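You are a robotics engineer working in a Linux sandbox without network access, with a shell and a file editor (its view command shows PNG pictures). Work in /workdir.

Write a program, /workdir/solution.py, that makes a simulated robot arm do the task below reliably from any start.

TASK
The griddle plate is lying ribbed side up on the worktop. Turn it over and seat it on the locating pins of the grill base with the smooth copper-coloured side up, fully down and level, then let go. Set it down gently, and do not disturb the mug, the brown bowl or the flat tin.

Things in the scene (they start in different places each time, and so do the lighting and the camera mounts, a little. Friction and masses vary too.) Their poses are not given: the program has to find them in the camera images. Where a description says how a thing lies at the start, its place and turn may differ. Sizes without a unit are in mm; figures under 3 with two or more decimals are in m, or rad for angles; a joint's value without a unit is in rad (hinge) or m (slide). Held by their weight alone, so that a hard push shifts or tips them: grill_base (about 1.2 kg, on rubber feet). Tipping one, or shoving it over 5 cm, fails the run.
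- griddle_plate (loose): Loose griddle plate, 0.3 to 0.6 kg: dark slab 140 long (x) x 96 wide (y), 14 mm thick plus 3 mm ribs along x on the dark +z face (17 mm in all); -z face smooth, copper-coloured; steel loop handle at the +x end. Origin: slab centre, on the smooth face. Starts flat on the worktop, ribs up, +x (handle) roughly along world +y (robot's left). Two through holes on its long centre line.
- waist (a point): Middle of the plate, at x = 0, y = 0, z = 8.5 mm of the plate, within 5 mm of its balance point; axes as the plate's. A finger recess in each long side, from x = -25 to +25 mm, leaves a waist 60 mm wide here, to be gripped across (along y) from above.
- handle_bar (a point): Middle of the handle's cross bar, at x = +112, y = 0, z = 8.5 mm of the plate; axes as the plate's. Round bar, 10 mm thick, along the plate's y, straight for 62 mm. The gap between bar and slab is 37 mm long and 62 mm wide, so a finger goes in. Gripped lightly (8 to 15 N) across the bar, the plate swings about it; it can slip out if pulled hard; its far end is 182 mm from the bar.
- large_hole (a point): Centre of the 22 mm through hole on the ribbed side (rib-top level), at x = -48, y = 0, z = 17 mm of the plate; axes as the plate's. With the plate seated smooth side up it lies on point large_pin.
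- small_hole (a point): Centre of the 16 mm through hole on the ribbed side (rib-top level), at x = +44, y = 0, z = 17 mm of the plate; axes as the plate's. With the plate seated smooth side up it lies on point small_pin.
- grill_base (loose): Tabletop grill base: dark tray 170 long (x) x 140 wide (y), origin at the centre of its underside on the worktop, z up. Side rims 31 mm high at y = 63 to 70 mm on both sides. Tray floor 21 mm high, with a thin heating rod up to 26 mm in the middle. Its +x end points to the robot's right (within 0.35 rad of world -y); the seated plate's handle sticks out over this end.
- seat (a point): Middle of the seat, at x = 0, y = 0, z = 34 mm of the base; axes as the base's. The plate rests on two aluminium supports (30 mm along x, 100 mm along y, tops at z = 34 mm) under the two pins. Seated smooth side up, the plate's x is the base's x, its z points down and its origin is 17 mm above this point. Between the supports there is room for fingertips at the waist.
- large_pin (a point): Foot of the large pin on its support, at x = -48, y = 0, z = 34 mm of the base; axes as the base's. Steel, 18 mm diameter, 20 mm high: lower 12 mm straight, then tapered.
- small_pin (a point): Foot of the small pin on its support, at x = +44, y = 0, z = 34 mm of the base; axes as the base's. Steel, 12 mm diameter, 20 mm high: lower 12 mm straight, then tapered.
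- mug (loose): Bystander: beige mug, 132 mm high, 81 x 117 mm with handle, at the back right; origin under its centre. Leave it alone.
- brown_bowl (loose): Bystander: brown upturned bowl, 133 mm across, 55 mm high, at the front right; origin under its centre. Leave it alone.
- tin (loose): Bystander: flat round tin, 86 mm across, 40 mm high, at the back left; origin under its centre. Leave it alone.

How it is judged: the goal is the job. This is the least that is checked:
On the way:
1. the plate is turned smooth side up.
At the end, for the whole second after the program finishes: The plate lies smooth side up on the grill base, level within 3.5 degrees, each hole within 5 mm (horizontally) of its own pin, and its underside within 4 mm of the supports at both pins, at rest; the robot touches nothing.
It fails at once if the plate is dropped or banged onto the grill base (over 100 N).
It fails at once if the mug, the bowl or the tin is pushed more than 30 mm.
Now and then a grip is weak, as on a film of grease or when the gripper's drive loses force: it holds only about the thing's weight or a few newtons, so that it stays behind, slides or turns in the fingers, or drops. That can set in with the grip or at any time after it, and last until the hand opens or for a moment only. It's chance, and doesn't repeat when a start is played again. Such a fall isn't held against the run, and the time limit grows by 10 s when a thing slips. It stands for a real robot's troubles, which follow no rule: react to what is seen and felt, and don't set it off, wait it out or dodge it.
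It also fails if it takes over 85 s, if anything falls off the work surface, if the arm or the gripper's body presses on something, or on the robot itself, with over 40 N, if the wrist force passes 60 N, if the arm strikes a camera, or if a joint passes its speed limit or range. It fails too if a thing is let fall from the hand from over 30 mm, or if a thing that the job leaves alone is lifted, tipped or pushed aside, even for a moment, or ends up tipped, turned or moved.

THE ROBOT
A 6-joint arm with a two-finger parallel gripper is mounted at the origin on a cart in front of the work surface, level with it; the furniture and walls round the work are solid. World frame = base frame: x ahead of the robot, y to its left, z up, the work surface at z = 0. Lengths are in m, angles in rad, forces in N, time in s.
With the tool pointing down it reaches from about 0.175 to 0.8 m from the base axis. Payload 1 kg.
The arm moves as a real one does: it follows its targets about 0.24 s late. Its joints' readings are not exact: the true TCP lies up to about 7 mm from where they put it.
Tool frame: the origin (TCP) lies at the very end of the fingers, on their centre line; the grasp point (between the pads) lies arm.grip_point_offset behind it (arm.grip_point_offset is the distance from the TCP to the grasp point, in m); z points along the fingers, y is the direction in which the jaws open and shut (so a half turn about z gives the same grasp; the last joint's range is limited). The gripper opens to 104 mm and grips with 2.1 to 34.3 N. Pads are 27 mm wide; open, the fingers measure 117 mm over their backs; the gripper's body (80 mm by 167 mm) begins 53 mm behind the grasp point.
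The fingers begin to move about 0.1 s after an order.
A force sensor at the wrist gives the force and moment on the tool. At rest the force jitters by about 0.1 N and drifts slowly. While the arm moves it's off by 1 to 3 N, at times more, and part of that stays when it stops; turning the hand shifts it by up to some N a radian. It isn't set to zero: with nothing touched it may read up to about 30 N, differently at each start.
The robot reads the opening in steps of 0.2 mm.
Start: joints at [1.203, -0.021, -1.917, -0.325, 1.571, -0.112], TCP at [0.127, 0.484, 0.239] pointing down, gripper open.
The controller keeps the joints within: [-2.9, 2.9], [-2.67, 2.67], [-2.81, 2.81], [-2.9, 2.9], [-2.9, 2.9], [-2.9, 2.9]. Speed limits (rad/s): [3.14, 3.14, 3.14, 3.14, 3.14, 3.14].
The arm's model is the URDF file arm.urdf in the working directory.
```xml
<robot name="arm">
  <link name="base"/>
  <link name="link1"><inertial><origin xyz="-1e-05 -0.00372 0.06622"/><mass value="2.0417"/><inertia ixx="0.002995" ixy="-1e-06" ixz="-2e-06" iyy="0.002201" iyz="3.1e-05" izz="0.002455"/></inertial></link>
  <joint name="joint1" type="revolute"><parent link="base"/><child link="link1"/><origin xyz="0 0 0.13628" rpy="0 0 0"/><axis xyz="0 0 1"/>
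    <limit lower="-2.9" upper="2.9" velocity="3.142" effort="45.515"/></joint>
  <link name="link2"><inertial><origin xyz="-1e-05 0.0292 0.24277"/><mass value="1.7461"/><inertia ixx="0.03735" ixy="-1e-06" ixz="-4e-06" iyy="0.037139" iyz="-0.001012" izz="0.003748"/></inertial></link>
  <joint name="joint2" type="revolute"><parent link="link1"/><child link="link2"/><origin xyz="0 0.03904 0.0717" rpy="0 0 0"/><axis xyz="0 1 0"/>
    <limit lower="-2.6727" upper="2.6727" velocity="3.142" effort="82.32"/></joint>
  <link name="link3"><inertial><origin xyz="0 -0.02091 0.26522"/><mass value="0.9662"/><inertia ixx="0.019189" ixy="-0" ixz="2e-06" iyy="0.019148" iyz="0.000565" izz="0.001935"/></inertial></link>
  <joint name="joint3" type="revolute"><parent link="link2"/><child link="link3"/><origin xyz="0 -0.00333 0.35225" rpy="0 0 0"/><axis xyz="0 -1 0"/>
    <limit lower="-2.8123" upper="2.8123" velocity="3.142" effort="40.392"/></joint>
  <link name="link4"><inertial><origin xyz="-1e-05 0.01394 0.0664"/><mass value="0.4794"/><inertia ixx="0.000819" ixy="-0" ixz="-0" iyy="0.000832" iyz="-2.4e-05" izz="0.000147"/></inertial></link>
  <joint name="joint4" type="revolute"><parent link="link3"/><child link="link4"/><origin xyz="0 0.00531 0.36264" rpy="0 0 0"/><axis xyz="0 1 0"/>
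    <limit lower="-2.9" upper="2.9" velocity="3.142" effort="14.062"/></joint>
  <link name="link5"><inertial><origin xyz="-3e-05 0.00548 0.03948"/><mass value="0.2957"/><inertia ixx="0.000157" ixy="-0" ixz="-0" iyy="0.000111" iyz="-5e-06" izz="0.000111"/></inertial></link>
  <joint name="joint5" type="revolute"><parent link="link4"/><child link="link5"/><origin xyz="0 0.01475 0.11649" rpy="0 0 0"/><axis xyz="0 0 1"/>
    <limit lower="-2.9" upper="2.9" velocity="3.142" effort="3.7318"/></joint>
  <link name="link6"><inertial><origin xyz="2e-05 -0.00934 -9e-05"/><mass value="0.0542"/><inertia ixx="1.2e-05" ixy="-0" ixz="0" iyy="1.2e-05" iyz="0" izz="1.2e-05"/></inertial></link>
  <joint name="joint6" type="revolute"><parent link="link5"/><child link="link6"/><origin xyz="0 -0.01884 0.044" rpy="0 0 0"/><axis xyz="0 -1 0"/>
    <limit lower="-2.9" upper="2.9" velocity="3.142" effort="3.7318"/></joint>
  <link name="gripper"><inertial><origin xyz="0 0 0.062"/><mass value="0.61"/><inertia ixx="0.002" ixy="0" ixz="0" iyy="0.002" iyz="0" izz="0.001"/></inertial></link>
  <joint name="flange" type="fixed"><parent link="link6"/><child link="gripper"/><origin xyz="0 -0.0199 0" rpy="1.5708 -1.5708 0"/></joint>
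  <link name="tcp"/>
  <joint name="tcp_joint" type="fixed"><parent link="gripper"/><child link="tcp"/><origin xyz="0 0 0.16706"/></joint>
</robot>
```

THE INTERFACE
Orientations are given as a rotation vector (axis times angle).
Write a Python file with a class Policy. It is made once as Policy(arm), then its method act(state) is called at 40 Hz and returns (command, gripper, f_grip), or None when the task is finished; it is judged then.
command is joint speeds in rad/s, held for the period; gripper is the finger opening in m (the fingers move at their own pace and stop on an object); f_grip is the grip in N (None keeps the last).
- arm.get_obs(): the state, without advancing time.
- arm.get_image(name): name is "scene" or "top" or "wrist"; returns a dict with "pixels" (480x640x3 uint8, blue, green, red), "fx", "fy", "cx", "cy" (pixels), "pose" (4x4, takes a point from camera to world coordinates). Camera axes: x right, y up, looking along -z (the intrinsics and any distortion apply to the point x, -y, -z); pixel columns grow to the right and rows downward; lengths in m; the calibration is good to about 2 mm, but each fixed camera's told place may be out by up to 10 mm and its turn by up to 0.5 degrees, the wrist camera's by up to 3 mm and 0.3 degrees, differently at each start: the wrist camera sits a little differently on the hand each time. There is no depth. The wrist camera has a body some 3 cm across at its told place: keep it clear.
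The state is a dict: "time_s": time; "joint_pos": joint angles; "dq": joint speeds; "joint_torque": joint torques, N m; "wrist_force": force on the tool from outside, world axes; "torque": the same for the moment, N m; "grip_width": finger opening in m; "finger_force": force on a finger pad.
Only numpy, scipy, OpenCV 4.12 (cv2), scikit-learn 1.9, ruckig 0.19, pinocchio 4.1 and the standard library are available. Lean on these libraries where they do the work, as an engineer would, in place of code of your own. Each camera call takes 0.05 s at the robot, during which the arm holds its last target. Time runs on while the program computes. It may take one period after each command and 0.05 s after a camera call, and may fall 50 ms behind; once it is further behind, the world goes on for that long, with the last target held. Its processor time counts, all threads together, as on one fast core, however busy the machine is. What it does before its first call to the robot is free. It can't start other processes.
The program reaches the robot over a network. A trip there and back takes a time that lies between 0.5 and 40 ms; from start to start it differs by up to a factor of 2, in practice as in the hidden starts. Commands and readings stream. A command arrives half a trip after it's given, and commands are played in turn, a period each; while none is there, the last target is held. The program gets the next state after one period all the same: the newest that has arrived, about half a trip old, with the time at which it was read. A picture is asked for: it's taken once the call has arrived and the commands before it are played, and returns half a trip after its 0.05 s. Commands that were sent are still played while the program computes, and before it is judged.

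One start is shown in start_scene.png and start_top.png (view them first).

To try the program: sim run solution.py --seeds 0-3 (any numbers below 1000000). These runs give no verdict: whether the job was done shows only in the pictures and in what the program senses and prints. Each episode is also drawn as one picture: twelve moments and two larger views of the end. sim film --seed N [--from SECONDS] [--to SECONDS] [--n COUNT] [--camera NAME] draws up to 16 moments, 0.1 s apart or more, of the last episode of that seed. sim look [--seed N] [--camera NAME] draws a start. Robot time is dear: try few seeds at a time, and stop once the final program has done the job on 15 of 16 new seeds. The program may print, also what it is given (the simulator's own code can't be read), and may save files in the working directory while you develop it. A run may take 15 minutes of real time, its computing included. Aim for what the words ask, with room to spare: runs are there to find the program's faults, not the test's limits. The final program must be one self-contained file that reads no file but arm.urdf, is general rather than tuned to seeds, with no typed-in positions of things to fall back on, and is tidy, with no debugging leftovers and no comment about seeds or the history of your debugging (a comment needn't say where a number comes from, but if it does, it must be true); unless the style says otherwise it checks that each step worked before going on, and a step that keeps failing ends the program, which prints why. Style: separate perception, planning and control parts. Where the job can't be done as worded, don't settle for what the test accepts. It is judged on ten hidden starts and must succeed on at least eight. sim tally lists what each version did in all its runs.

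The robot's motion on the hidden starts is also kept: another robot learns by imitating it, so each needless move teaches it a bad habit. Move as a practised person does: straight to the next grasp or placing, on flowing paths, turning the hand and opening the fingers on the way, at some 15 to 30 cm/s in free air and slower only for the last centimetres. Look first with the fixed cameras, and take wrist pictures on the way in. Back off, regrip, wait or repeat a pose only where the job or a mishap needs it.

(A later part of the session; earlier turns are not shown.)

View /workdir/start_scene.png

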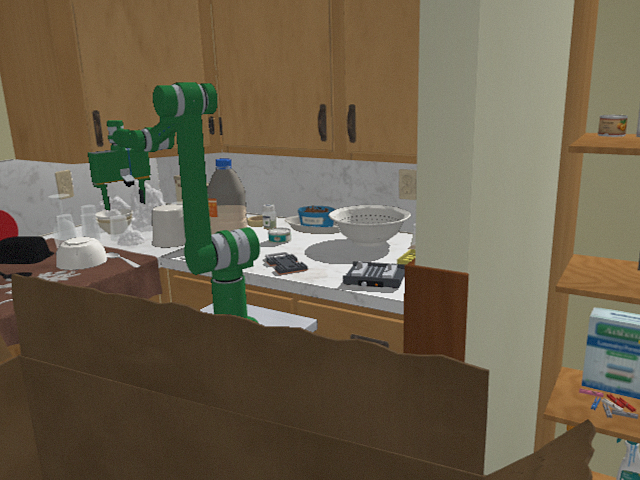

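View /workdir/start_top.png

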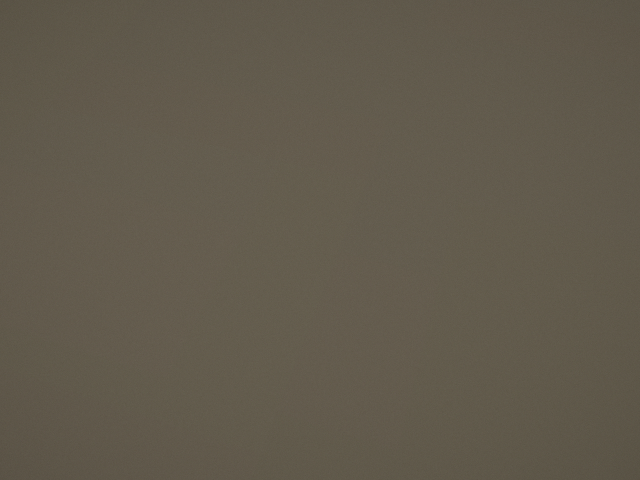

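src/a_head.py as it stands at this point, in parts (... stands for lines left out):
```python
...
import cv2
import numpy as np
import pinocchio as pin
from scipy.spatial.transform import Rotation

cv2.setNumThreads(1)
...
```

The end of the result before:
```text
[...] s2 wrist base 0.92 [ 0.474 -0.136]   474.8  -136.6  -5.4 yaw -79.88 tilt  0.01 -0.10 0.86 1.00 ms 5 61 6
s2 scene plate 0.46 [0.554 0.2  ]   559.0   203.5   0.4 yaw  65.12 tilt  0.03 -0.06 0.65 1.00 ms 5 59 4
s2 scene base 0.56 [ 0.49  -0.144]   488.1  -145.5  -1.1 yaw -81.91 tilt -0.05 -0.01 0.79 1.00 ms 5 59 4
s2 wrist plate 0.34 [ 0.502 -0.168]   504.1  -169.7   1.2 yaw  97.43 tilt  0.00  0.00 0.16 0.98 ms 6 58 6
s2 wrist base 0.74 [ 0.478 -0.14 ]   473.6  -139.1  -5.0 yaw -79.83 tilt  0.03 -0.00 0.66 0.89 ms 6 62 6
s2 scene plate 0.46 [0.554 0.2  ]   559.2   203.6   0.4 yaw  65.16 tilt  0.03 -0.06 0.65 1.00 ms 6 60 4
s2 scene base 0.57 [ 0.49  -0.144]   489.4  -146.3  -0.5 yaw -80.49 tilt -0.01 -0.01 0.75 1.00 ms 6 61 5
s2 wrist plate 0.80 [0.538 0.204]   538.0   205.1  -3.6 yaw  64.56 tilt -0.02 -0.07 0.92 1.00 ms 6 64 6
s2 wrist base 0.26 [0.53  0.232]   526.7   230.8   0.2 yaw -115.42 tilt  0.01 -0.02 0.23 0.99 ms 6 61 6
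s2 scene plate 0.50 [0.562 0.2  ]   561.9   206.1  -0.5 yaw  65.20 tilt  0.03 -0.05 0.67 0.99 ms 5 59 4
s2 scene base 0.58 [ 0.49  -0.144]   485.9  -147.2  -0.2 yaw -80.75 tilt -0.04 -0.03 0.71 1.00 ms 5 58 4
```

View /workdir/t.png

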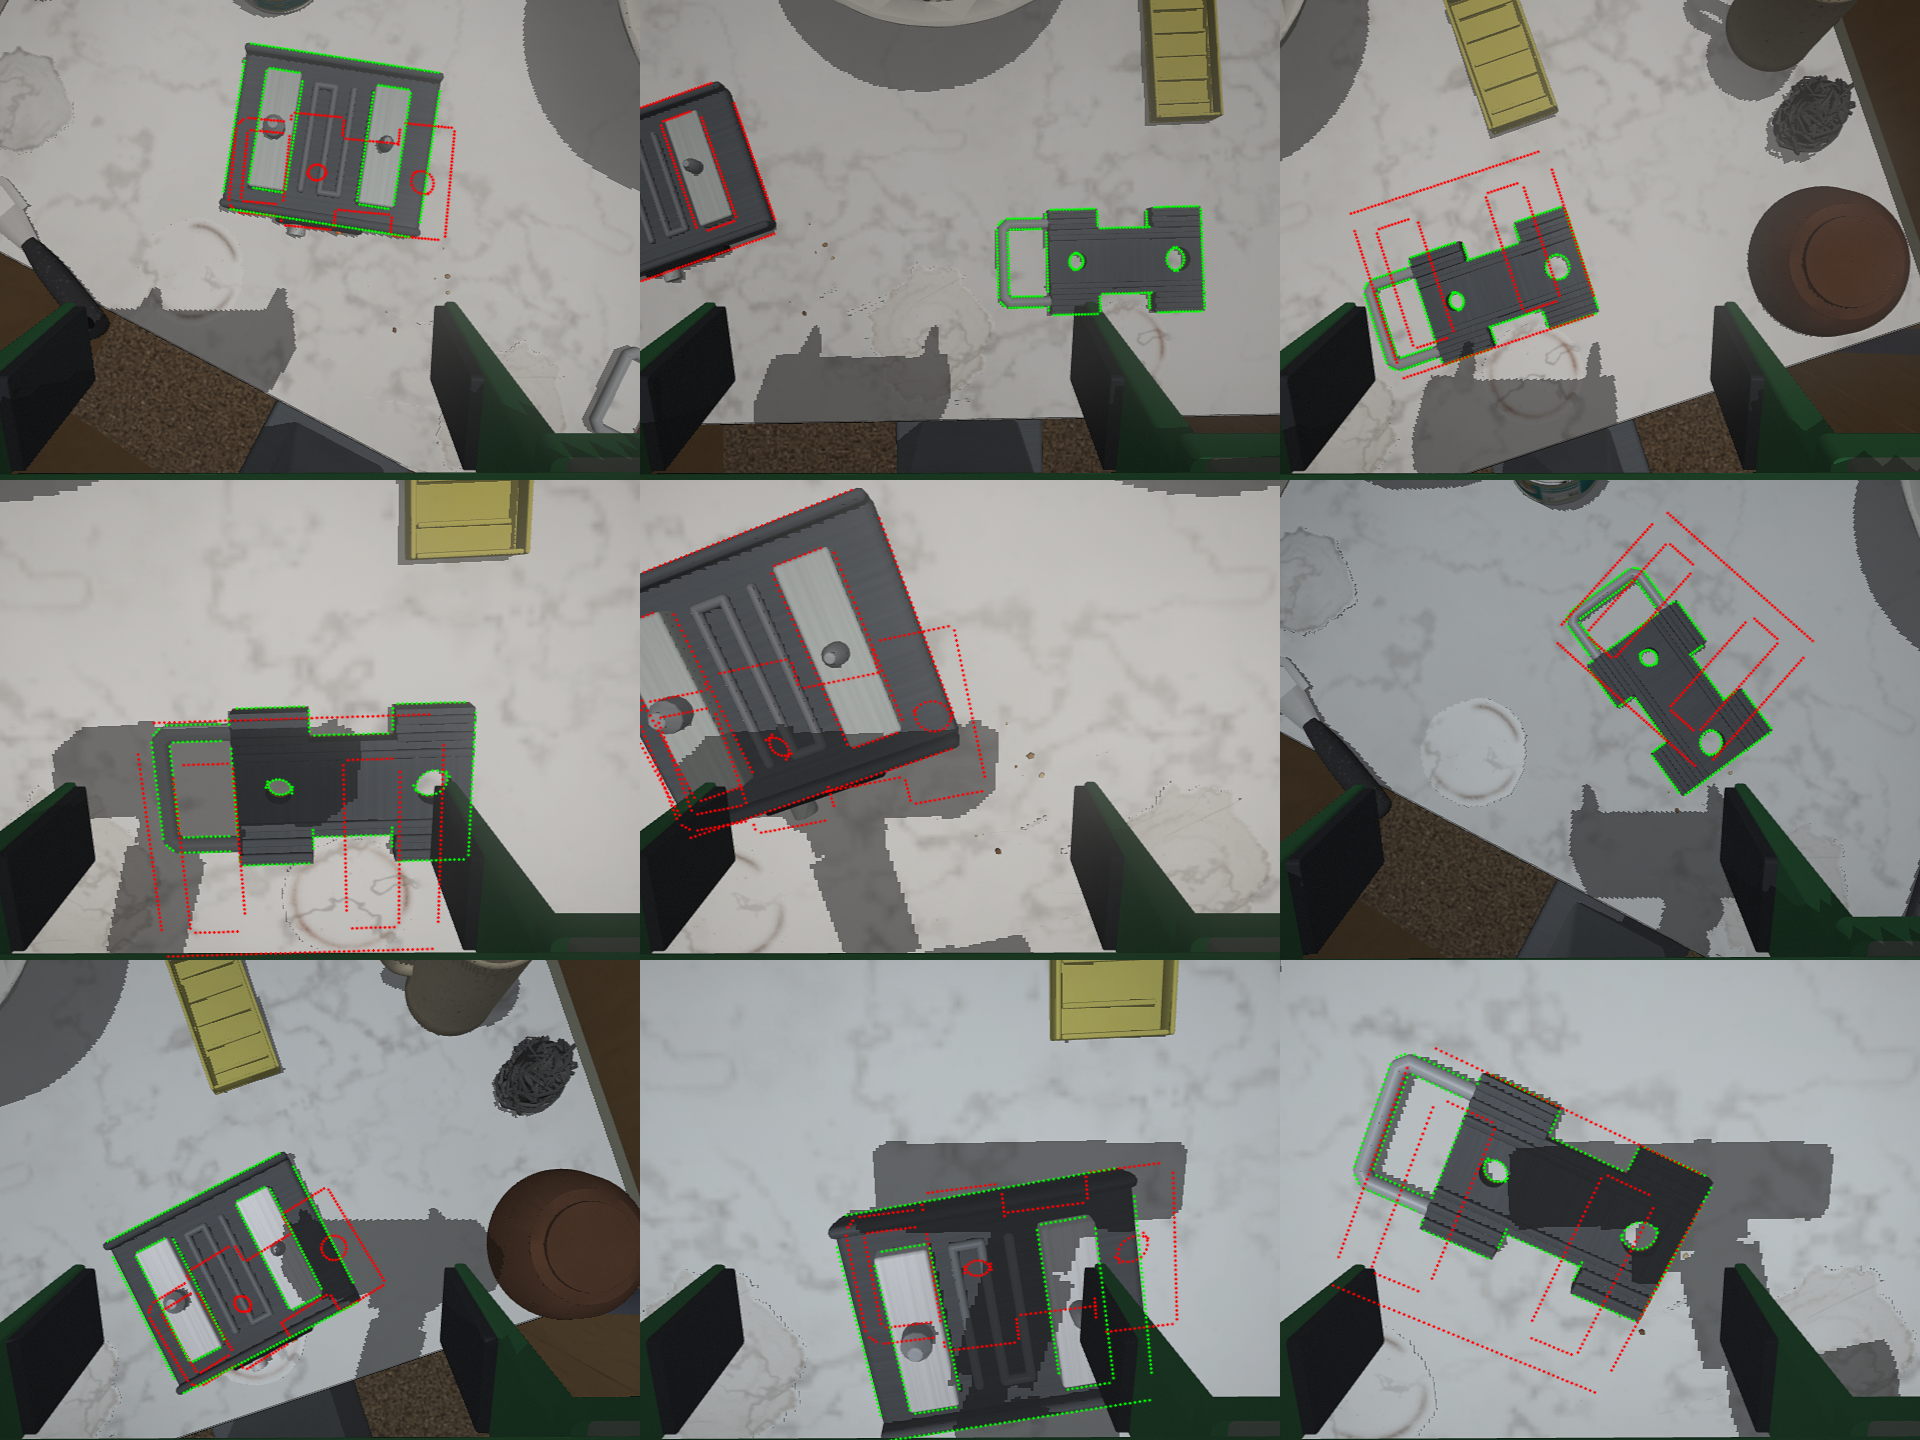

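```bash
cd /workdir; sed -i 's/^from scipy.spatial.transform import Rotation/import ruckig\nfrom scipy.spatial.transform import Rotation/' src/a_head.py
cat > src/d_ctrl.py <<'E'

# ----------------------------------------------------------------- control

class Failure(Exception):
    """The job cannot be finished."""


class Kinematics:
    def __init__(self):
        self.model = pin.buildModelFromUrdf("arm.urdf")
        self.data = self.model.createData()
        self.tcp = self.model.getFrameId("tcp")

    def forward(self, joints):
        pin.framesForwardKinematics(self.model, self.data, joints)
        return self.data.oMf[self.tcp].homogeneous

    def inverse(self, pose, joints):
        for _ in range(3):
            now = self.forward(joints)
            error = np.r_[pose[:3, 3] - now[:3, 3], pin.log3(pose[:3, :3] @ now[:3, :3].T)]
            jacobian = pin.computeFrameJacobian(self.model, self.data, joints, self.tcp,
                                                pin.LOCAL_WORLD_ALIGNED)
            joints = joints + jacobian.T @ np.linalg.solve(
                jacobian @ jacobian.T + 1e-5 * np.eye(6), error)
        return joints


class Stroke:
    """A smooth rest-to-rest displacement of the hand along path(0..1)."""

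    def __init__(self, path, speed, turn_rate, ramp):
        steps = np.diff([path(u) for u in np.linspace(0, 1, 17)], axis=0)
        length, turn = (np.linalg.norm(part, axis=1).sum() for part in (steps[:, :3], steps[:, 3:]))
        rate = 1 / max(length / speed, turn / turn_rate, 1e-3)
        request = ruckig.InputParameter(1)
        request.current_position, request.target_position = [0.0], [1.0]
        request.max_velocity, request.max_acceleration = [rate], [2 * rate / ramp]
        request.max_jerk = [4 * rate / ramp ** 2]
        self.timing = ruckig.Trajectory(1)
        ruckig.Ruckig(1).calculate(request, self.timing)
        self.path, self.clock = path, 0.0

    @property
    def remaining(self):
        return self.timing.duration - self.clock

    @property
    def progress(self):
        return self.timing.at_time(min(self.clock, self.timing.duration))[0][0]

    def offset(self):
        return self.path(self.progress)


class Motion:
    """Drives the hand along overlapping strokes, which add up to one flowing path.

    Hand coordinates are those of hand_pose(). Methods that take time are
    generators of robot commands.
    """
    LAG = 0.24
    JOINT_SPEED, JOINT_RANGE = 2.4, np.array([2.85, 2.62, 2.76, 2.85, 2.85, 2.85])

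    def __init__(self, state):
        self.kinematics = Kinematics()
        self.state = state
        self.joints = np.array(state["joint_pos"])
        self.anchor = self.hand
        self.strokes = []
        self.opening, self.grip = OPEN, 10.0

    @property
    def tool(self):
        """Measured pose of the tool."""
        return self.kinematics.forward(np.array(self.state["joint_pos"]))

    @property
    def hand(self):
        return hand_coordinates(self.tool)

    @property
    def target(self):
        return self.anchor + sum(stroke.offset() for stroke in self.strokes)

    @property
    def goal(self):
        return self.anchor + sum(stroke.path(1.0) for stroke in self.strokes)

    @property
    def remaining(self):
        return max((stroke.remaining for stroke in self.strokes), default=0.0)

    def follow(self, path, speed=0.28, turn_rate=1.3, ramp=0.45):
        self.strokes.append(Stroke(path, speed, turn_rate, ramp))
        return self.strokes[-1]

    def shift(self, delta, **pace):
        delta = np.r_[delta, np.zeros(6 - len(delta))]
        return self.follow(lambda u: u * delta, **pace)

    def go(self, goal, **pace):
        return self.shift(goal - self.goal, **pace)

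    def halt(self):
        self.anchor, self.strokes = self.target, []

    def tick(self):
        for stroke in self.strokes:
            stroke.clock += DT
        self.anchor = self.anchor + sum(s.path(1.0) for s in self.strokes if s.remaining <= 0)
        self.strokes = [s for s in self.strokes if s.remaining > 0]
        wanted = self.kinematics.inverse(hand_pose(self.target), self.joints)
        if np.any(abs(wanted) > self.JOINT_RANGE):
            raise Failure("the hand would have to go beyond the arm's reach")
        speeds = (wanted - self.joints) / DT
        speeds /= max(1.0, abs(speeds).max() / self.JOINT_SPEED)
        self.joints = self.joints + speeds * DT
        yield speeds, self.opening, self.grip

    def wait(self, seconds):
        for _ in range(round(seconds / DT)):
            yield from self.tick()

    def run(self, overlap=0.0):
        """Play the strokes until overlap seconds before their end (after it, if negative)."""
        yield from self.wait(self.remaining - overlap)

E
cat > src/c_plan.py <<'E'

# ---------------------------------------------------------------- planning

OPEN = 0.104


def hand_pose(hand):
    """Tool pose for x, y, z, yaw, pitch, roll; with no turn the fingers point down."""
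    return frame(Rotation.from_euler("ZYX", hand[3:]).as_matrix() @ UPSIDE_DOWN, hand[:3])


def hand_coordinates(tool):
    return np.r_[tool[:3, 3], Rotation.from_matrix(tool[:3, :3] @ UPSIDE_DOWN).as_euler("ZYX")]

E
cat > exp1.py <<'E'
import pickle,os
class Policy:
    def __init__(s, arm):
        s.arm=arm; s.m=None; s.log=[]; s.ims=[]; s.tag=''
    def act(s, st):
        if s.m is None: s.m=Motion(st); s.g=s.run()
        s.m.state=st; s.log.append((s.tag,st,s.m.target,s.m.hand))
        r=next(s.g,None)
        if r is None:
            f='d/e%d.pkl'%len(os.listdir('d')); pickle.dump((s.ims,s.log),open(f,'wb')); print(f)
        return r
    def snap(s,n='wrist'):
        im=s.arm.get_image(n); im['st']=s.m.state; im['name']=n; im['tag']=s.tag; s.ims.append(im); return View(im,im['pose'])
    def run(s):
        m=s.m
        v=s.snap('scene'); P=search(v,RIBS_UP,np.pi/2+np.arange(-.6,.61,.15))[0][1]
        def at(P,z): return np.r_[apply(P,BAR)[:2],z,yaw_of(P)-np.pi/2,0,0]
        m.go(np.r_[P[:2,3]+[0.02,0.02],.22,0,0,0]); yield from m.run(-.3)
        v=s.snap(); f=refine(v,RIBS_UP,search(v,RIBS_UP,np.pi/2+np.arange(-.6,.61,.1))[0][1],ON_WORKTOP); P=f.pose; print(f)
        m.opening=.04; m.go(at(P,.02)); yield from m.run(-.6)
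        s.snap(); s.tag='touch'; f0=m.state['wrist_force'][2]
        m.shift([0,0,-.035],speed=.012,ramp=.2)
        while m.remaining>0 and m.state['wrist_force'][2]-f0<4: yield from m.tick()
        m.halt(); h=m.hand; print('touch',h,m.target); yield from m.wait(.6); print(m.hand)
        s.tag='back'; m.shift([0,0,h[2]+.001-m.goal[2]]); yield from m.run(-.4)
        s.tag='grip'; m.opening=0; m.grip=12; yield from m.wait(.8); s.snap()
        d=heading(yaw_of(P)); L=np.hypot(.182,.0085); a0=np.arctan2(.0085,.182)
        s.tag='lift'
        for a,b in ((0,20),(20,40),(40,55),(55,68)):
            m.shift([0,0,L*(np.sin(np.radians(b)+a0)-np.sin(np.radians(a)+a0))],speed=.15); yield from m.run(-.3); s.snap()
        def bar(t):
            if t<np.pi/2: return L*np.array([np.cos(t+a0),np.sin(t+a0)])
            return np.array([-.017,0])+L*np.array([np.cos(t-a0),np.sin(t-a0)])
        s.tag='arc'
        for a,b,dz in ((68,90,-.004),(90,112,-.002),(112,135,0),(135,158,0),(158,177,0.003)):
            def path(u,a=a,b=b,dz=dz):
                p=bar(np.radians(a+u*(b-a)))-bar(np.radians(a)); return np.r_[d[:2]*p[0],p[1]+dz*u,0,0,0]
            m.follow(path,speed=.12); yield from m.run(-.3); s.snap()
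        s.tag='open'; m.opening=.04; yield from m.wait(.6)
        m.shift([0,0,.06]); yield from m.run(.2)
        m.opening=OPEN
        g=m.goal; g[:3]+=d*.112; g[2]=.14; g[3]+=np.pi/2; m.go(g); yield from m.run(-.5); s.snap()
E
cat src/[a-d]_*.py exp1.py > probe.py; sim run probe.py --seeds 1
cat > show.py <<'E'
import sys,pickle,cv2,numpy as np
np.set_printoptions(precision=2,suppress=True,linewidth=220)
I,L=pickle.load(open(sys.argv[1],'rb'))[:2]
W=[cv2.putText(i['pixels'].copy(),'%s %.2f'%(i['tag'],i['st']['time_s']),(5,20),0,.6,(0,0,255),2) for i in I if i['name']=='wrist']
while len(W)%4: W.append(W[0]*0)
o=np.vstack([np.hstack(W[i:i+4]) for i in range(0,len(W),4)]); cv2.imwrite('t.png',cv2.resize(o,None,fx=.75,fy=.75,interpolation=cv2.INTER_AREA))
if len(sys.argv)>2:
  t0,t1,k=float(sys.argv[2]),float(sys.argv[3]),int(sys.argv[4]); L=[l for l in L if t0<=l[1]['time_s']<=t1]; F0=L[0][1]['wrist_force']; M0=L[0][1]['torque']
  for tag,st,tg,h in L[::k]: print('%-6s %.2f'%(tag,st['time_s']),tg[:3]*1e3,h[:3]*1e3,np.degrees(h[3:]),'F',st['wrist_force']-F0,'M',st['torque']-M0,'w %.1f %.1f'%(st['grip_width']*1e3,st['finger_force']))
E
python3 show.py d/e3.pkl 5 25 6
```

View /workdir/t.png

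```text
seed 1: ran (25.73 s)
  peaks (forces smoothed over 0.04 s; joint_speed as a share of its limit): {'wrist_N': 31.99, 'joint_speed': 0.37}
  printed:
    Fit(pose=array([[-2.62661025e-02, -9.99654766e-01,  6.64279679e-04,
             4.98083995e-01],
           [ 9.99654169e-01, -2.62669250e-02, -1.26142818e-03,
            -1.34399057e-01],
           [ 1.27844128e-03,  6.30917148e-04,  9.99998984e-01,
            -3.79664317e-03],
           [ 0.00000000e+00,  0.00000000e+00,  0.00000000e+00,
             1.00000000e+00]]), matched=np.float64(0.9904458598726115), seen=np.float64(1.0))
    touch [ 0.49660262 -0.02297235 -0.00323387  0.03114685 -0.00720522 -0.00272198] [ 0.49514784 -0.02244851 -0.0079      0.02626915  0.          0.        ]
    [ 0.49685101 -0.022977   -0.00352448  0.03336851 -0.01140126 -0.0037906 ]
    d/e3.pkl
seed 1 drawn, picture: /workdir/pics/film_4_1.png
1 run
       5.00 [495.15 -22.45  20.  ] [497.16 -23.03  23.26] [ 1.56 -0.4  -0.13] F [0. 0. 0.] M [0. 0. 0.] w 40.0 0.0
       5.15 [495.15 -22.45  20.  ] [496.8  -23.    22.22] [ 1.52 -0.39 -0.15] F [0.39 0.41 0.1 ] M [-0.01  0.01 -0.  ] w 40.0 0.0
touch  5.35 [495.15 -22.45  20.  ] [496.57 -23.    21.76] [ 1.5  -0.38 -0.15] F [ 0.31  0.49 -0.16] M [ 0.    0.02 -0.  ] w 40.0 0.0
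touch  5.50 [495.15 -22.45  19.1 ] [496.5  -23.01  21.61] [ 1.5  -0.37 -0.16] F [ 0.36  0.41 -0.03] M [ 0.    0.01 -0.  ] w 40.0 0.0
touch  5.65 [495.15 -22.45  17.3 ] [496.48 -23.01  21.02] [ 1.5  -0.36 -0.16] F [ 0.36  0.59 -0.38] M [ 0.   -0.   -0.01] w 40.0 0.0
touch  5.80 [495.15 -22.45  15.5 ] [496.44 -23.01  19.66] [ 1.5  -0.36 -0.16] F [ 0.35  0.51 -0.12] M [0. 0. 0.] w 40.0 0.0
touch  5.95 [495.15 -22.45  13.7 ] [496.42 -23.01  17.99] [ 1.5  -0.35 -0.16] F [-0.22  0.68 -0.46] M [-0.01  0.01  0.01] w 40.0 0.0
touch  6.10 [495.15 -22.45  11.9 ] [496.42 -23.01  16.23] [ 1.5  -0.35 -0.16] F [0.09 0.72 0.03] M [-0.    0.02  0.  ] w 40.0 0.0
touch  6.25 [495.15 -22.45  10.1 ] [496.43 -23.01  14.45] [ 1.5  -0.35 -0.16] F [0.09 0.97 0.12] M [-0.01 -0.01 -0.01] w 40.0 0.0
touch  6.40 [495.15 -22.45   8.3 ] [496.43 -23.01  12.66] [ 1.5  -0.35 -0.16] F [ 0.04  0.9  -0.01] M [ 0.   -0.   -0.01] w 40.0 0.0
touch  6.55 [495.15 -22.45   6.5 ] [496.44 -23.01  10.86] [ 1.5  -0.35 -0.16] F [ 0.3   0.96 -0.06] M [-0. -0. -0.] w 40.0 0.0
touch  6.70 [495.15 -22.45   4.7 ] [496.44 -23.01   9.06] [ 1.5  -0.35 -0.16] F [-0.17 -0.09  0.01] M [ 0.01 -0.   -0.01] w 40.0 0.0
touch  6.85 [495.15 -22.45   2.9 ] [496.45 -23.01   7.27] [ 1.5  -0.35 -0.16] F [ 0.34  0.88 -0.5 ] M [-0.01  0.   -0.  ] w 40.0 0.0
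touch  7.00 [495.15 -22.45   1.1 ] [496.45 -23.01   5.46] [ 1.5  -0.35 -0.16] F [ 0.37  0.57 -0.23] M [ 0.    0.01 -0.01] w 40.0 0.0
touch  7.15 [495.15 -22.45  -0.7 ] [496.45 -23.01   3.67] [ 1.5  -0.35 -0.16] F [ 0.2   0.99 -0.06] M [-0.01  0.   -0.01] w 40.0 0.0
touch  7.30 [495.15 -22.45  -2.5 ] [496.45 -23.01   1.86] [ 1.5  -0.35 -0.16] F [ 0.11 -0.03 -0.58] M [-0.    0.01 -0.01] w 40.0 0.0
touch  7.45 [495.15 -22.45  -4.3 ] [496.43 -23.01   0.05] [ 1.5  -0.35 -0.16] F [0.4  0.46 0.16] M [-0.  0.  0.] w 40.0 0.0
touch  7.60 [495.15 -22.45  -6.1 ] [496.39 -23.    -1.78] [ 1.5  -0.35 -0.16] F [ 0.2   0.58 -0.27] M [-0.02  0.01  0.  ] w 40.0 0.0
touch  7.75 [495.15 -22.45  -7.9 ] [496.6  -22.97  -3.23] [ 1.78 -0.41 -0.16] F [-3.25  0.19  6.18] M [0.16 0.71 0.09] w 40.0 2.9
touch  7.90 [495.15 -22.45  -7.9 ] [496.78 -22.98  -3.46] [ 1.86 -0.54 -0.19] F [-14.16   0.86  19.74] M [0.51 2.78 0.3 ] w 40.0 9.9
touch  8.05 [495.15 -22.45  -7.9 ] [496.84 -22.98  -3.51] [ 1.9  -0.62 -0.21] F [-17.38   1.14  23.9 ] M [0.6  3.38 0.35] w 40.0 12.0
touch  8.20 [495.15 -22.45  -7.9 ] [496.85 -22.98  -3.52] [ 1.91 -0.65 -0.21] F [-18.16   1.08  25.1 ] M [0.63 3.56 0.37] w 40.0 12.6
touch  8.35 [495.15 -22.45  -7.9 ] [496.85 -22.98  -3.52] [ 1.91 -0.65 -0.22] F [-18.55   0.92  25.58] M [0.65 3.61 0.38] w 40.0 12.8
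back   8.50 [495.15 -22.45  -5.42] [496.85 -22.98  -3.53] [ 1.91 -0.65 -0.22] F [-18.32   1.01  25.7 ] M [0.65 3.61 0.38] w 40.0 12.8
back   8.65 [495.15 -22.45  -2.24] [496.71 -22.97  -3.35] [ 1.83 -0.59 -0.2 ] F [-6.61  0.47 11.62] M [0.26 1.33 0.15] w 40.0 5.9
back   8.80 [495.15 -22.45  -2.23] [496.08 -23.01  -3.1 ] [ 1.4  -0.34 -0.14] F [1.19 0.46 0.67] M [ 0.03 -0.15 -0.03] w 40.0 0.5
back   8.95 [495.15 -22.45  -2.23] [495.42 -23.04  -2.74] [ 1.43 -0.17 -0.13] F [ 0.13  0.56 -0.34] M [-0.   -0.01  0.  ] w 40.0 0.0
grip   9.10 [495.15 -22.45  -2.23] [495.62 -23.07  -1.88] [ 1.46 -0.22 -0.14] F [ 0.19  0.37 -0.32] M [-0.01  0.01 -0.  ] w 40.0 0.0
grip   9.25 [495.15 -22.45  -2.23] [495.83 -23.01  -1.36] [ 1.48 -0.26 -0.15] F [ 0.6   0.63 -0.11] M [-0.   -0.   -0.01] w 28.4 0.0
grip   9.40 [495.15 -22.45  -2.23] [495.77 -25.19  -1.13] [ 1.46 -0.23 -0.4 ] F [ 0.52 -0.6  -2.06] M [-0.27 -0.06 -0.01] w 9.5 12.0
grip   9.55 [495.15 -22.45  -2.23] [495.77 -25.18  -1.13] [ 1.46 -0.23 -0.32] F [ 0.43  0.42 -1.22] M [-0.1   0.03 -0.01] w 9.5 12.0
grip   9.70 [495.15 -22.45  -2.23] [495.77 -25.18  -1.13] [ 1.47 -0.23 -0.3 ] F [-0.12  0.51 -0.81] M [-0.04  0.09 -0.02] w 9.5 12.0
grip   9.85 [495.15 -22.45  -2.23] [495.77 -25.18  -1.13] [ 1.46 -0.23 -0.29] F [-0.31  0.68 -1.08] M [-0.01  0.1  -0.  ] w 9.5 12.0
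lift   10.05 [495.15 -22.45  -1.27] [495.77 -25.18  -1.13] [ 1.46 -0.22 -0.29] F [-0.13  0.79 -1.45] M [-0.01  0.08 -0.02] w 9.5 12.0
lift   10.20 [495.15 -22.45   7.86] [495.77 -25.21  -0.3 ] [ 1.45 -0.21 -0.34] F [ 0.63 -0.67 -2.06] M [-0.21 -0.01 -0.01] w 9.5 12.0
lift   10.35 [495.15 -22.45  26.97] [495.73 -24.31   5.56] [ 1.46 -0.2  -0.21] F [ 0.83 -1.46 -3.1 ] M [-0.16  0.01 -0.  ] w 9.5 12.0
lift   10.50 [495.15 -22.45  46.86] [496.17 -23.64  19.68] [ 1.33 -0.26 -0.19] F [ 1.39 -1.2  -3.9 ] M [-0.19  0.01 -0.01] w 9.5 12.0
lift   10.65 [495.15 -22.45  57.88] [496.48 -23.47  37.39] [ 1.31 -0.31 -0.2 ] F [ 0.65 -1.24 -3.96] M [-0.17  0.02 -0.  ] w 9.5 12.0
lift   10.80 [495.15 -22.45  59.5 ] [496.56 -23.27  51.32] [ 1.33 -0.36 -0.18] F [-0.52  0.17 -3.46] M [-0.15  0.02 -0.01] w 9.5 12.0
lift   10.95 [495.15 -22.45  59.5 ] [496.31 -23.07  57.71] [ 1.42 -0.34 -0.17] F [ 0.63 -0.34 -2.88] M [-0.16  0.04  0.  ] w 9.5 12.0
lift   11.10 [495.15 -22.45  59.5 ] [496.15 -22.99  59.8 ] [ 1.46 -0.31 -0.16] F [ 0.27 -0.8  -3.33] M [-0.16  0.03 -0.01] w 9.5 12.0
lift   11.30 [495.15 -22.45  61.17] [496.16 -22.96  60.64] [ 1.48 -0.31 -0.15] F [ 0.2  -0.77 -3.82] M [-0.16  0.03 -0.01] w 9.5 12.0
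lift   11.45 [495.15 -22.45  72.06] [496.1  -22.87  62.07] [ 1.49 -0.3  -0.13] F [ 0.45 -0.9  -3.98] M [-0.12  0.03 -0.01] w 9.5 12.0
lift   11.60 [495.15 -22.45  90.49] [496.08 -22.91  69.19] [ 1.5  -0.28 -0.14] F [-0.81 -0.61 -3.99] M [-0.15  0.03 -0.  ] w 9.5 12.0
lift   11.75 [495.15 -22.45 106.64] [496.42 -22.97  83.33] [ 1.5  -0.33 -0.15] F [ 0.47 -1.54 -3.47] M [-0.15  0.04 -0.02] w 9.5 12.0
lift   11.90 [495.15 -22.45 112.5 ] [496.69 -22.94  98.85] [ 1.5  -0.4  -0.15] F [ 0.01  0.1  -2.2 ] M [-0.11  0.04 -0.01] w 9.5 12.0
lift   12.05 [495.15 -22.45 112.76] [496.58 -22.85 108.72] [ 1.54 -0.4  -0.14] F [ 0.95 -0.66 -3.75] M [-0.1   0.03 -0.01] w 9.5 12.0
lift   12.20 [495.15 -22.45 112.76] [496.23 -22.8  112.35] [ 1.66 -0.34 -0.14] F [ 0.39 -0.25 -3.82] M [-0.1   0.02 -0.01] w 9.5 12.0
lift   12.40 [495.15 -22.45 112.97] [496.16 -22.81 113.74] [ 1.66 -0.33 -0.14] F [ 0.44 -0.91 -3.63] M [-0.12  0.02  0.01] w 9.5 12.0
lift   12.55 [495.15 -22.45 118.25] [496.15 -22.77 114.3 ] [ 1.6  -0.32 -0.13] F [ 0.59 -0.5  -3.58] M [-0.11  0.01  0.01] w 9.5 12.0
lift   12.70 [495.15 -22.45 130.62] [496.02 -22.83 117.69] [ 1.55 -0.29 -0.14] F [ 0.03 -0.73 -2.99] M [-0.13  0.    0.01] w 9.5 12.0
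lift   12.85 [495.15 -22.45 141.  ] [496.21 -22.84 126.54] [ 1.47 -0.32 -0.14] F [ 0.75 -0.28 -4.23] M [-0.1   0.02 -0.01] w 9.5 12.0
lift   13.00 [495.15 -22.45 143.23] [496.51 -22.84 136.59] [ 1.33 -0.4  -0.14] F [ 0.33 -1.3  -3.29] M [-0.07  0.01 -0.02] w 9.5 12.0
lift   13.15 [495.15 -22.45 143.23] [496.37 -22.84 142.01] [ 1.39 -0.38 -0.15] F [ 0.11  0.04 -3.78] M [-0.08  0.02 -0.01] w 9.5 12.0
lift   13.30 [495.15 -22.45 143.23] [496.17 -22.83 143.76] [ 1.45 -0.34 -0.15] F [ 0.49  0.16 -4.03] M [-0.06  0.02  0.  ] w 9.5 12.0
lift   13.50 [495.15 -22.45 144.19] [496.13 -22.85 144.44] [ 1.48 -0.33 -0.15] F [ 0.23 -0.17 -4.14] M [-0.05  0.01  0.  ] w 9.5 12.0
lift   13.65 [495.15 -22.45 151.31] [496.04 -22.89 145.32] [ 1.5  -0.3  -0.16] F [ 0.82 -0.46 -4.76] M [-0.1   0.01 -0.01] w 9.5 12.0
lift   13.80 [495.15 -22.45 159.4 ] [496.08 -22.92 149.86] [ 1.5  -0.31 -0.17] F [ 0.57 -1.2  -4.91] M [-0.11  0.04 -0.01] w 9.5 12.0
lift   13.95 [495.15 -22.45 161.2 ] [496.37 -22.92 156.76] [ 1.51 -0.38 -0.17] F [-0.26  0.11 -4.49] M [-0.08  0.04 -0.01] w 9.3 11.8
lift   14.10 [495.15 -22.45 161.2 ] [496.33 -22.9  160.78] [ 1.51 -0.38 -0.17] F [ 0.21  0.01 -4.19] M [-0.08  0.02 -0.  ] w 9.3 11.9
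lift   14.25 [495.15 -22.45 161.2 ] [496.17 -22.91 162.03] [ 1.51 -0.34 -0.17] F [ 0.42 -0.41 -4.06] M [-0.1   0.01 -0.02] w 9.1 11.8
arc    14.46 [495.18 -23.72 161.56] [496.13 -22.85 162.49] [ 1.51 -0.33 -0.16] F [ 0.19  0.14 -4.91] M [-0.05  0.02 -0.01] w 9.1 11.8
arc    14.61 [495.41 -32.35 163.76] [496.23 -23.78 162.97] [ 1.53 -0.35 -0.15] F [ 0.35  0.46 -4.26] M [-0.03  0.04 -0.  ] w 9.1 11.8
arc    14.76 [495.84 -48.66 166.7 ] [496.81 -28.05 164.82] [ 1.6  -0.45  0.08] F [ 0.19  1.44 -3.02] M [ 0.13  0.17 -0.03] w 9.1 11.6
arc    14.91 [496.31 -66.59 168.16] [498.59 -38.96 169.12] [ 1.74 -0.75  0.05] F [-1.48  2.08  2.98] M [ 0.4   0.45 -0.04] w 9.1 11.6
arc    15.06 [496.73 -82.71 167.95] [500.75 -56.06 174.36] [ 1.68 -1.19 -0.14] F [-2.67  3.82  7.98] M [ 0.53  0.69 -0.02] w 8.6 12.4
arc    15.21 [496.93 -90.37 167.35] [502.34 -73.44 177.92] [ 1.63 -1.53 -0.43] F [-4.44  1.59  9.57] M [ 0.43  0.8  -0.01] w 8.4 12.9
arc    15.36 [496.95 -91.22 167.27] [503.14 -85.88 179.43] [ 1.66 -1.67 -0.67] F [-3.81  0.86 12.5 ] M [ 0.27  0.89 -0.01] w 8.2 13.3
arc    15.51 [496.95 -91.22 167.27] [502.78 -93.77 179.81] [ 1.63 -1.64 -0.96] F [-3.85  2.02 12.93] M [ 0.2   0.88 -0.  ] w 7.9 13.5
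arc    15.71 [496.96 -91.23 167.27] [502.63 -96.64 179.87] [ 1.57 -1.62 -1.05] F [-4.92  1.01 12.67] M [ 0.12  0.92 -0.01] w 7.7 13.6
arc    15.86 [497.01 -93.33 167.29] [502.65 -97.02 179.87] [ 1.58 -1.62 -1.05] F [-4.87  1.12 12.82] M [0.12 0.92 0.  ] w 7.7 13.6
arc    16.01 [ 497.29 -103.93  167.05] [502.71 -98.7  179.93] [ 1.59 -1.63 -1.07] F [-4.62  0.51 13.08] M [0.11 0.92 0.  ] w 7.7 13.6
arc    16.16 [ 497.74 -121.03  165.36] [ 503.06 -105.82  180.11] [ 1.61 -1.66 -1.11] F [-5.2   2.22 14.18] M [0.14 0.96 0.01] w 7.5 13.9
arc    16.31 [ 498.2  -138.66  161.89] [ 503.87 -119.83  180.05] [ 1.59 -1.75 -1.31] F [-4.31  1.51 15.13] M [-0.06  0.96  0.01] w 7.0 14.2
arc    16.46 [ 498.59 -153.42  157.56] [ 504.41 -137.78  178.47] [ 1.53 -1.78 -1.66] F [-4.49 -1.33 14.  ] M [-0.4   0.88  0.01] w 6.4 14.2
arc    16.61 [ 498.75 -159.49  155.39] [ 504.55 -154.81  175.24] [ 1.44 -1.76 -1.96] F [-3.58 -3.75 13.59] M [-0.74  0.83  0.01] w 5.7 13.8
arc    16.76 [ 498.76 -160.    155.2 ] [ 504.13 -165.54  172.09] [ 1.36 -1.65 -2.06] F [-3.92 -4.02 13.17] M [-0.91  0.73 -0.01] w 5.0 12.8
arc    16.91 [ 498.76 -160.    155.2 ] [ 503.87 -170.11  170.64] [ 1.34 -1.59 -2.1 ] F [-3.27 -4.53 12.38] M [-0.97  0.72 -0.01] w 4.5 12.3
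arc    17.11 [ 498.76 -160.04  155.18] [ 503.78 -171.8   170.06] [ 1.34 -1.57 -2.11] F [-3.7  -4.44 12.59] M [-1.    0.73 -0.01] w 4.5 12.1
arc    17.26 [ 498.84 -162.97  154.13] [ 503.78 -172.19  169.93] [ 1.34 -1.57 -2.11] F [-3.83 -4.56 12.31] M [-0.98  0.72 -0.01] w 4.5 12.1
arc    17.41 [ 499.14 -174.29  149.5 ] [ 503.83 -174.39  169.18] [ 1.35 -1.57 -2.13] F [-3.83 -4.76 11.94] M [-1.    0.73 -0.01] w 4.3 11.8
arc    17.56 [ 499.55 -189.97  141.52] [ 503.81 -182.46  166.07] [ 1.34 -1.5  -2.23] F [-3.06 -4.32 11.14] M [-1.14  0.72 -0.01] w 3.9 10.9
arc    17.71 [ 499.95 -205.11  131.86] [ 503.97 -196.14  160.3 ] [ 1.29 -1.44 -2.41] F [-1.68 -4.9  10.55] M [-1.37  0.6  -0.01] w 0.5 6.7
arc    17.86 [ 500.26 -217.2   122.5 ] [ 503.91 -210.89  151.53] [ 1.25 -1.33 -2.43] F [ 0.07 -6.82 10.77] M [-1.5   0.43 -0.  ] w 0.5 5.4
arc    18.01 [ 500.39 -221.98  118.32] [ 503.69 -223.86  141.92] [ 1.23 -1.21 -2.39] F [-1.01 -7.49  7.69] M [-1.57  0.23  0.  ] w 0.5 4.8
arc    18.16 [ 500.4  -222.36  117.97] [ 503.42 -231.81  135.09] [ 1.22 -1.11 -2.34] F [ 0.07 -7.74  7.09] M [-1.58  0.1   0.01] w 0.5 4.3
arc    18.31 [ 500.4  -222.36  117.97] [ 502.95 -227.52  127.56] [ 1.31 -0.9  -0.81] F [ 0.44  1.19 -1.95] M [ 0.02  0.04 -0.01] w 0.5 0.0
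arc    18.51 [ 500.4  -222.4   117.94] [ 501.56 -224.96  121.77] [ 1.4  -0.42 -0.46] F [-0.11  0.52 -0.16] M [-0.    0.02 -0.01] w 0.5 0.0
arc    18.66 [ 500.46 -224.68  115.82] [ 500.92 -225.21  120.4 ] [ 1.36 -0.31 -0.41] F [ 0.33  0.3  -0.3 ] M [-0.01  0.01 -0.  ] w 0.5 0.0
arc    18.81 [ 500.69 -233.29  107.14] [ 501.63 -224.66  118.28] [ 1.55 -0.32 -0.27] F [ 0.48  0.47 -0.14] M [0.01 0.01 0.  ] w 0.5 0.0
arc    18.96 [ 500.99 -244.61   93.67] [ 501.78 -227.93  111.2 ] [ 1.77 -0.17 -0.2 ] F [ 0.25  0.59 -0.51] M [ 0.    0.02 -0.01] w 0.5 0.0
arc    19.11 [ 501.25 -254.78   78.85] [ 501.94 -238.39  100.94] [ 1.64 -0.21 -0.21] F [ 0.01  0.36 -1.05] M [-0.01  0.01 -0.01] w 0.5 0.0
arc    19.26 [ 501.45 -262.24   65.51] [ 502.06 -249.49   87.96] [ 1.55 -0.23 -0.25] F [ 1.12 -0.53 -0.64] M [-0.01  0.02 -0.  ] w 0.5 0.0
arc    19.41 [ 501.52 -265.01   59.8 ] [ 501.36 -259.7    74.8 ] [ 1.35 -0.21 -0.25] F [ 0.58 -0.41 -0.38] M [-0.02  0.01 -0.01] w 0.5 0.0
arc    19.56 [ 501.53 -265.23   59.33] [ 501.45 -264.64   66.11] [ 1.37 -0.21 -0.27] F [ 0.48  0.17 -0.84] M [-0.01  0.01  0.  ] w 0.5 0.0
arc    19.71 [ 501.53 -265.23   59.33] [ 502.1  -265.86   62.7 ] [ 1.45 -0.26 -0.28] F [-0.21  0.03 -0.03] M [-0.01  0.02 -0.01] w 0.5 0.0
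arc    19.91 [ 501.53 -265.25   59.28] [ 502.46 -266.12   61.46] [ 1.5  -0.27 -0.3 ] F [ 0.25  0.26 -0.44] M [-0.01  0.01 -0.01] w 0.5 0.0
arc    20.06 [ 501.56 -266.58   56.46] [ 502.54 -266.18   61.1 ] [ 1.52 -0.28 -0.3 ] F [-0.26  0.58 -0.11] M [ 0.    0.01 -0.01] w 0.5 0.0
arc    20.21 [ 501.69 -271.31   45.16] [ 503.02 -266.59   59.12] [ 1.59 -0.3  -0.31] F [0.01 1.09 0.22] M [ 0.01  0.01 -0.01] w 0.5 0.0
arc    20.36 [ 501.83 -276.61   28.38] [ 503.71 -268.74   51.46] [ 1.71 -0.28 -0.32] F [-0.07  0.74  0.17] M [-0.01  0.   -0.  ] w 0.5 0.0
arc    20.51 [ 501.91 -279.86   12.69] [ 503.28 -274.12   38.  ] [ 1.6  -0.26 -0.28] F [1.17 0.93 0.23] M [ 0.    0.   -0.01] w 0.5 0.0
arc    20.66 [ 501.94 -280.87    5.13] [ 502.5  -279.12   23.04] [ 1.45 -0.22 -0.26] F [-0.28 -0.17 -0.58] M [-0.01  0.01  0.01] w 0.5 0.0
arc    20.81 [ 501.94 -280.96    4.28] [ 501.51 -282.8    12.52] [ 1.31 -0.14 -0.35] F [-0.25 -0.08 -0.5 ] M [-0.02  0.   -0.  ] w 0.5 0.0
arc    20.96 [ 501.94 -280.96    4.28] [ 502.68 -283.25    9.04] [ 1.32 -0.24 -0.54] F [-2.47  2.04  4.62] M [0.24 0.46 0.01] w 0.5 2.6
open   21.16 [ 501.94 -280.96    4.28] [ 503.37 -283.79    8.5 ] [ 1.35 -0.36 -0.63] F [-3.13  2.52  6.49] M [ 0.34  0.69 -0.02] w 0.5 3.2
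open   21.31 [ 501.94 -280.96    4.28] [ 504.44 -282.51    8.14] [ 1.46 -0.5  -0.47] F [ 0.58  0.03 -0.11] M [-0.04 -0.03  0.  ] w 12.0 0.0
open   21.46 [ 501.94 -280.96    4.28] [ 504.13 -281.8     6.6 ] [ 1.51 -0.41 -0.29] F [0.13 0.7  0.06] M [ 0.   -0.   -0.01] w 38.1 0.0
open   21.61 [ 501.94 -280.96    4.28] [ 503.07 -283.21    6.31] [ 1.38 -0.34 -0.32] F [-0.22  0.07  0.05] M [-0.01  0.   -0.  ] w 40.0 0.0
open   21.76 [ 501.94 -280.96    4.29] [ 502.66 -283.02    5.93] [ 1.38 -0.29 -0.28] F [0.22 0.5  0.01] M [-0.01  0.02 -0.  ] w 40.0 0.0
open   21.91 [ 501.94 -280.96    9.22] [ 502.62 -282.53    5.71] [ 1.41 -0.28 -0.22] F [-0.05  0.25 -0.21] M [-0.   -0.   -0.01] w 40.0 0.0
open   22.06 [ 501.94 -280.96   29.79] [ 501.68 -282.02    7.42] [ 1.41 -0.07 -0.09] F [ 0.83  0.07 -0.9 ] M [-0.    0.01 -0.01] w 40.0 0.0
open   22.21 [ 501.94 -280.96   53.64] [ 501.11 -282.22   21.04] [ 1.38 -0.02 -0.13] F [ 0.95  0.64 -0.69] M [-0.02  0.02  0.  ] w 40.0 0.0
open   22.36 [ 501.92 -280.37   64.25] [ 501.72 -282.33   41.34] [ 1.4  -0.14 -0.18] F [-0.03 -0.24 -0.32] M [-0.    0.01 -0.01] w 42.0 0.0
open   22.51 [ 501.78 -274.69   68.52] [ 502.12 -281.98   56.83] [ 1.88 -0.21 -0.25] F [ 0.15 -0.77  0.47] M [ 0.   -0.01  0.  ] w 78.1 0.0
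open   22.66 [ 501.45 -262.43   76.82] [ 502.98 -278.52   66.42] [ 4.97 -0.28 -0.34] F [ 0.82 -1.16  0.69] M [-0.01  0.01 -0.02] w 102.4 0.0
open   22.81 [ 501.09 -248.53   86.21] [ 503.11 -269.75   74.73] [12.06 -0.27 -0.39] F [ 0.85  0.38 -0.02] M [-0.02  0.   -0.02] w 103.7 0.0
open   22.96 [ 500.72 -234.63   95.61] [ 502.91 -257.54   83.57] [21.74 -0.21 -0.43] F [1.87 0.66 1.16] M [-0.03  0.01 -0.02] w 103.7 0.0
open   23.11 [ 500.36 -220.73  105.01] [ 502.65 -244.12   92.82] [32.45 -0.14 -0.46] F [ 0.    0.72 -2.88] M [-0.04  0.   -0.02] w 103.7 0.0
open   23.26 [ 499.99 -206.83  114.41] [ 502.33 -230.32  102.19] [43.48 -0.06 -0.48] F [ 1.18  0.88 -0.41] M [-0.06 -0.    0.01] w 103.7 0.0
open   23.41 [ 499.63 -192.94  123.81] [ 502.   -216.41  111.6 ] [54.61  0.03 -0.48] F [1.15 0.49 0.97] M [-0.08 -0.01  0.01] w 103.7 0.0
open   23.56 [ 499.27 -179.52  132.89] [ 501.65 -202.47  121.  ] [65.77  0.11 -0.47] F [ 1.38  0.62 -0.87] M [-0.08 -0.02  0.05] w 103.7 0.0
open   23.71 [ 499.05 -170.88  138.73] [ 501.46 -188.69  130.16] [76.8   0.19 -0.46] F [ 2.63 -0.09 -0.86] M [-0.09 -0.02  0.08] w 103.7 0.0
open   23.86 [ 499.   -169.01  139.99] [ 501.83 -176.36  137.31] [85.41  0.28 -0.44] F [2.01 1.08 0.04] M [-0.11 -0.04  0.09] w 103.7 0.0
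open   24.01 [ 499. -169.  140.] [ 501.57 -171.01  140.88] [89.68  0.28 -0.43] F [ 3.27  1.97 -0.22] M [-0.09 -0.04  0.1 ] w 103.7 0.0
open   24.16 [ 499. -169.  140.] [ 500.86 -169.57  141.62] [91.08  0.26 -0.37] F [ 2.64  0.8  -0.01] M [-0.08 -0.05  0.09] w 103.7 0.0
open   24.31 [ 499. -169.  140.] [ 500.36 -169.38  141.63] [91.46  0.25 -0.32] F [ 3.19  0.73 -0.11] M [-0.1  -0.05  0.1 ] w 103.7 0.0
```

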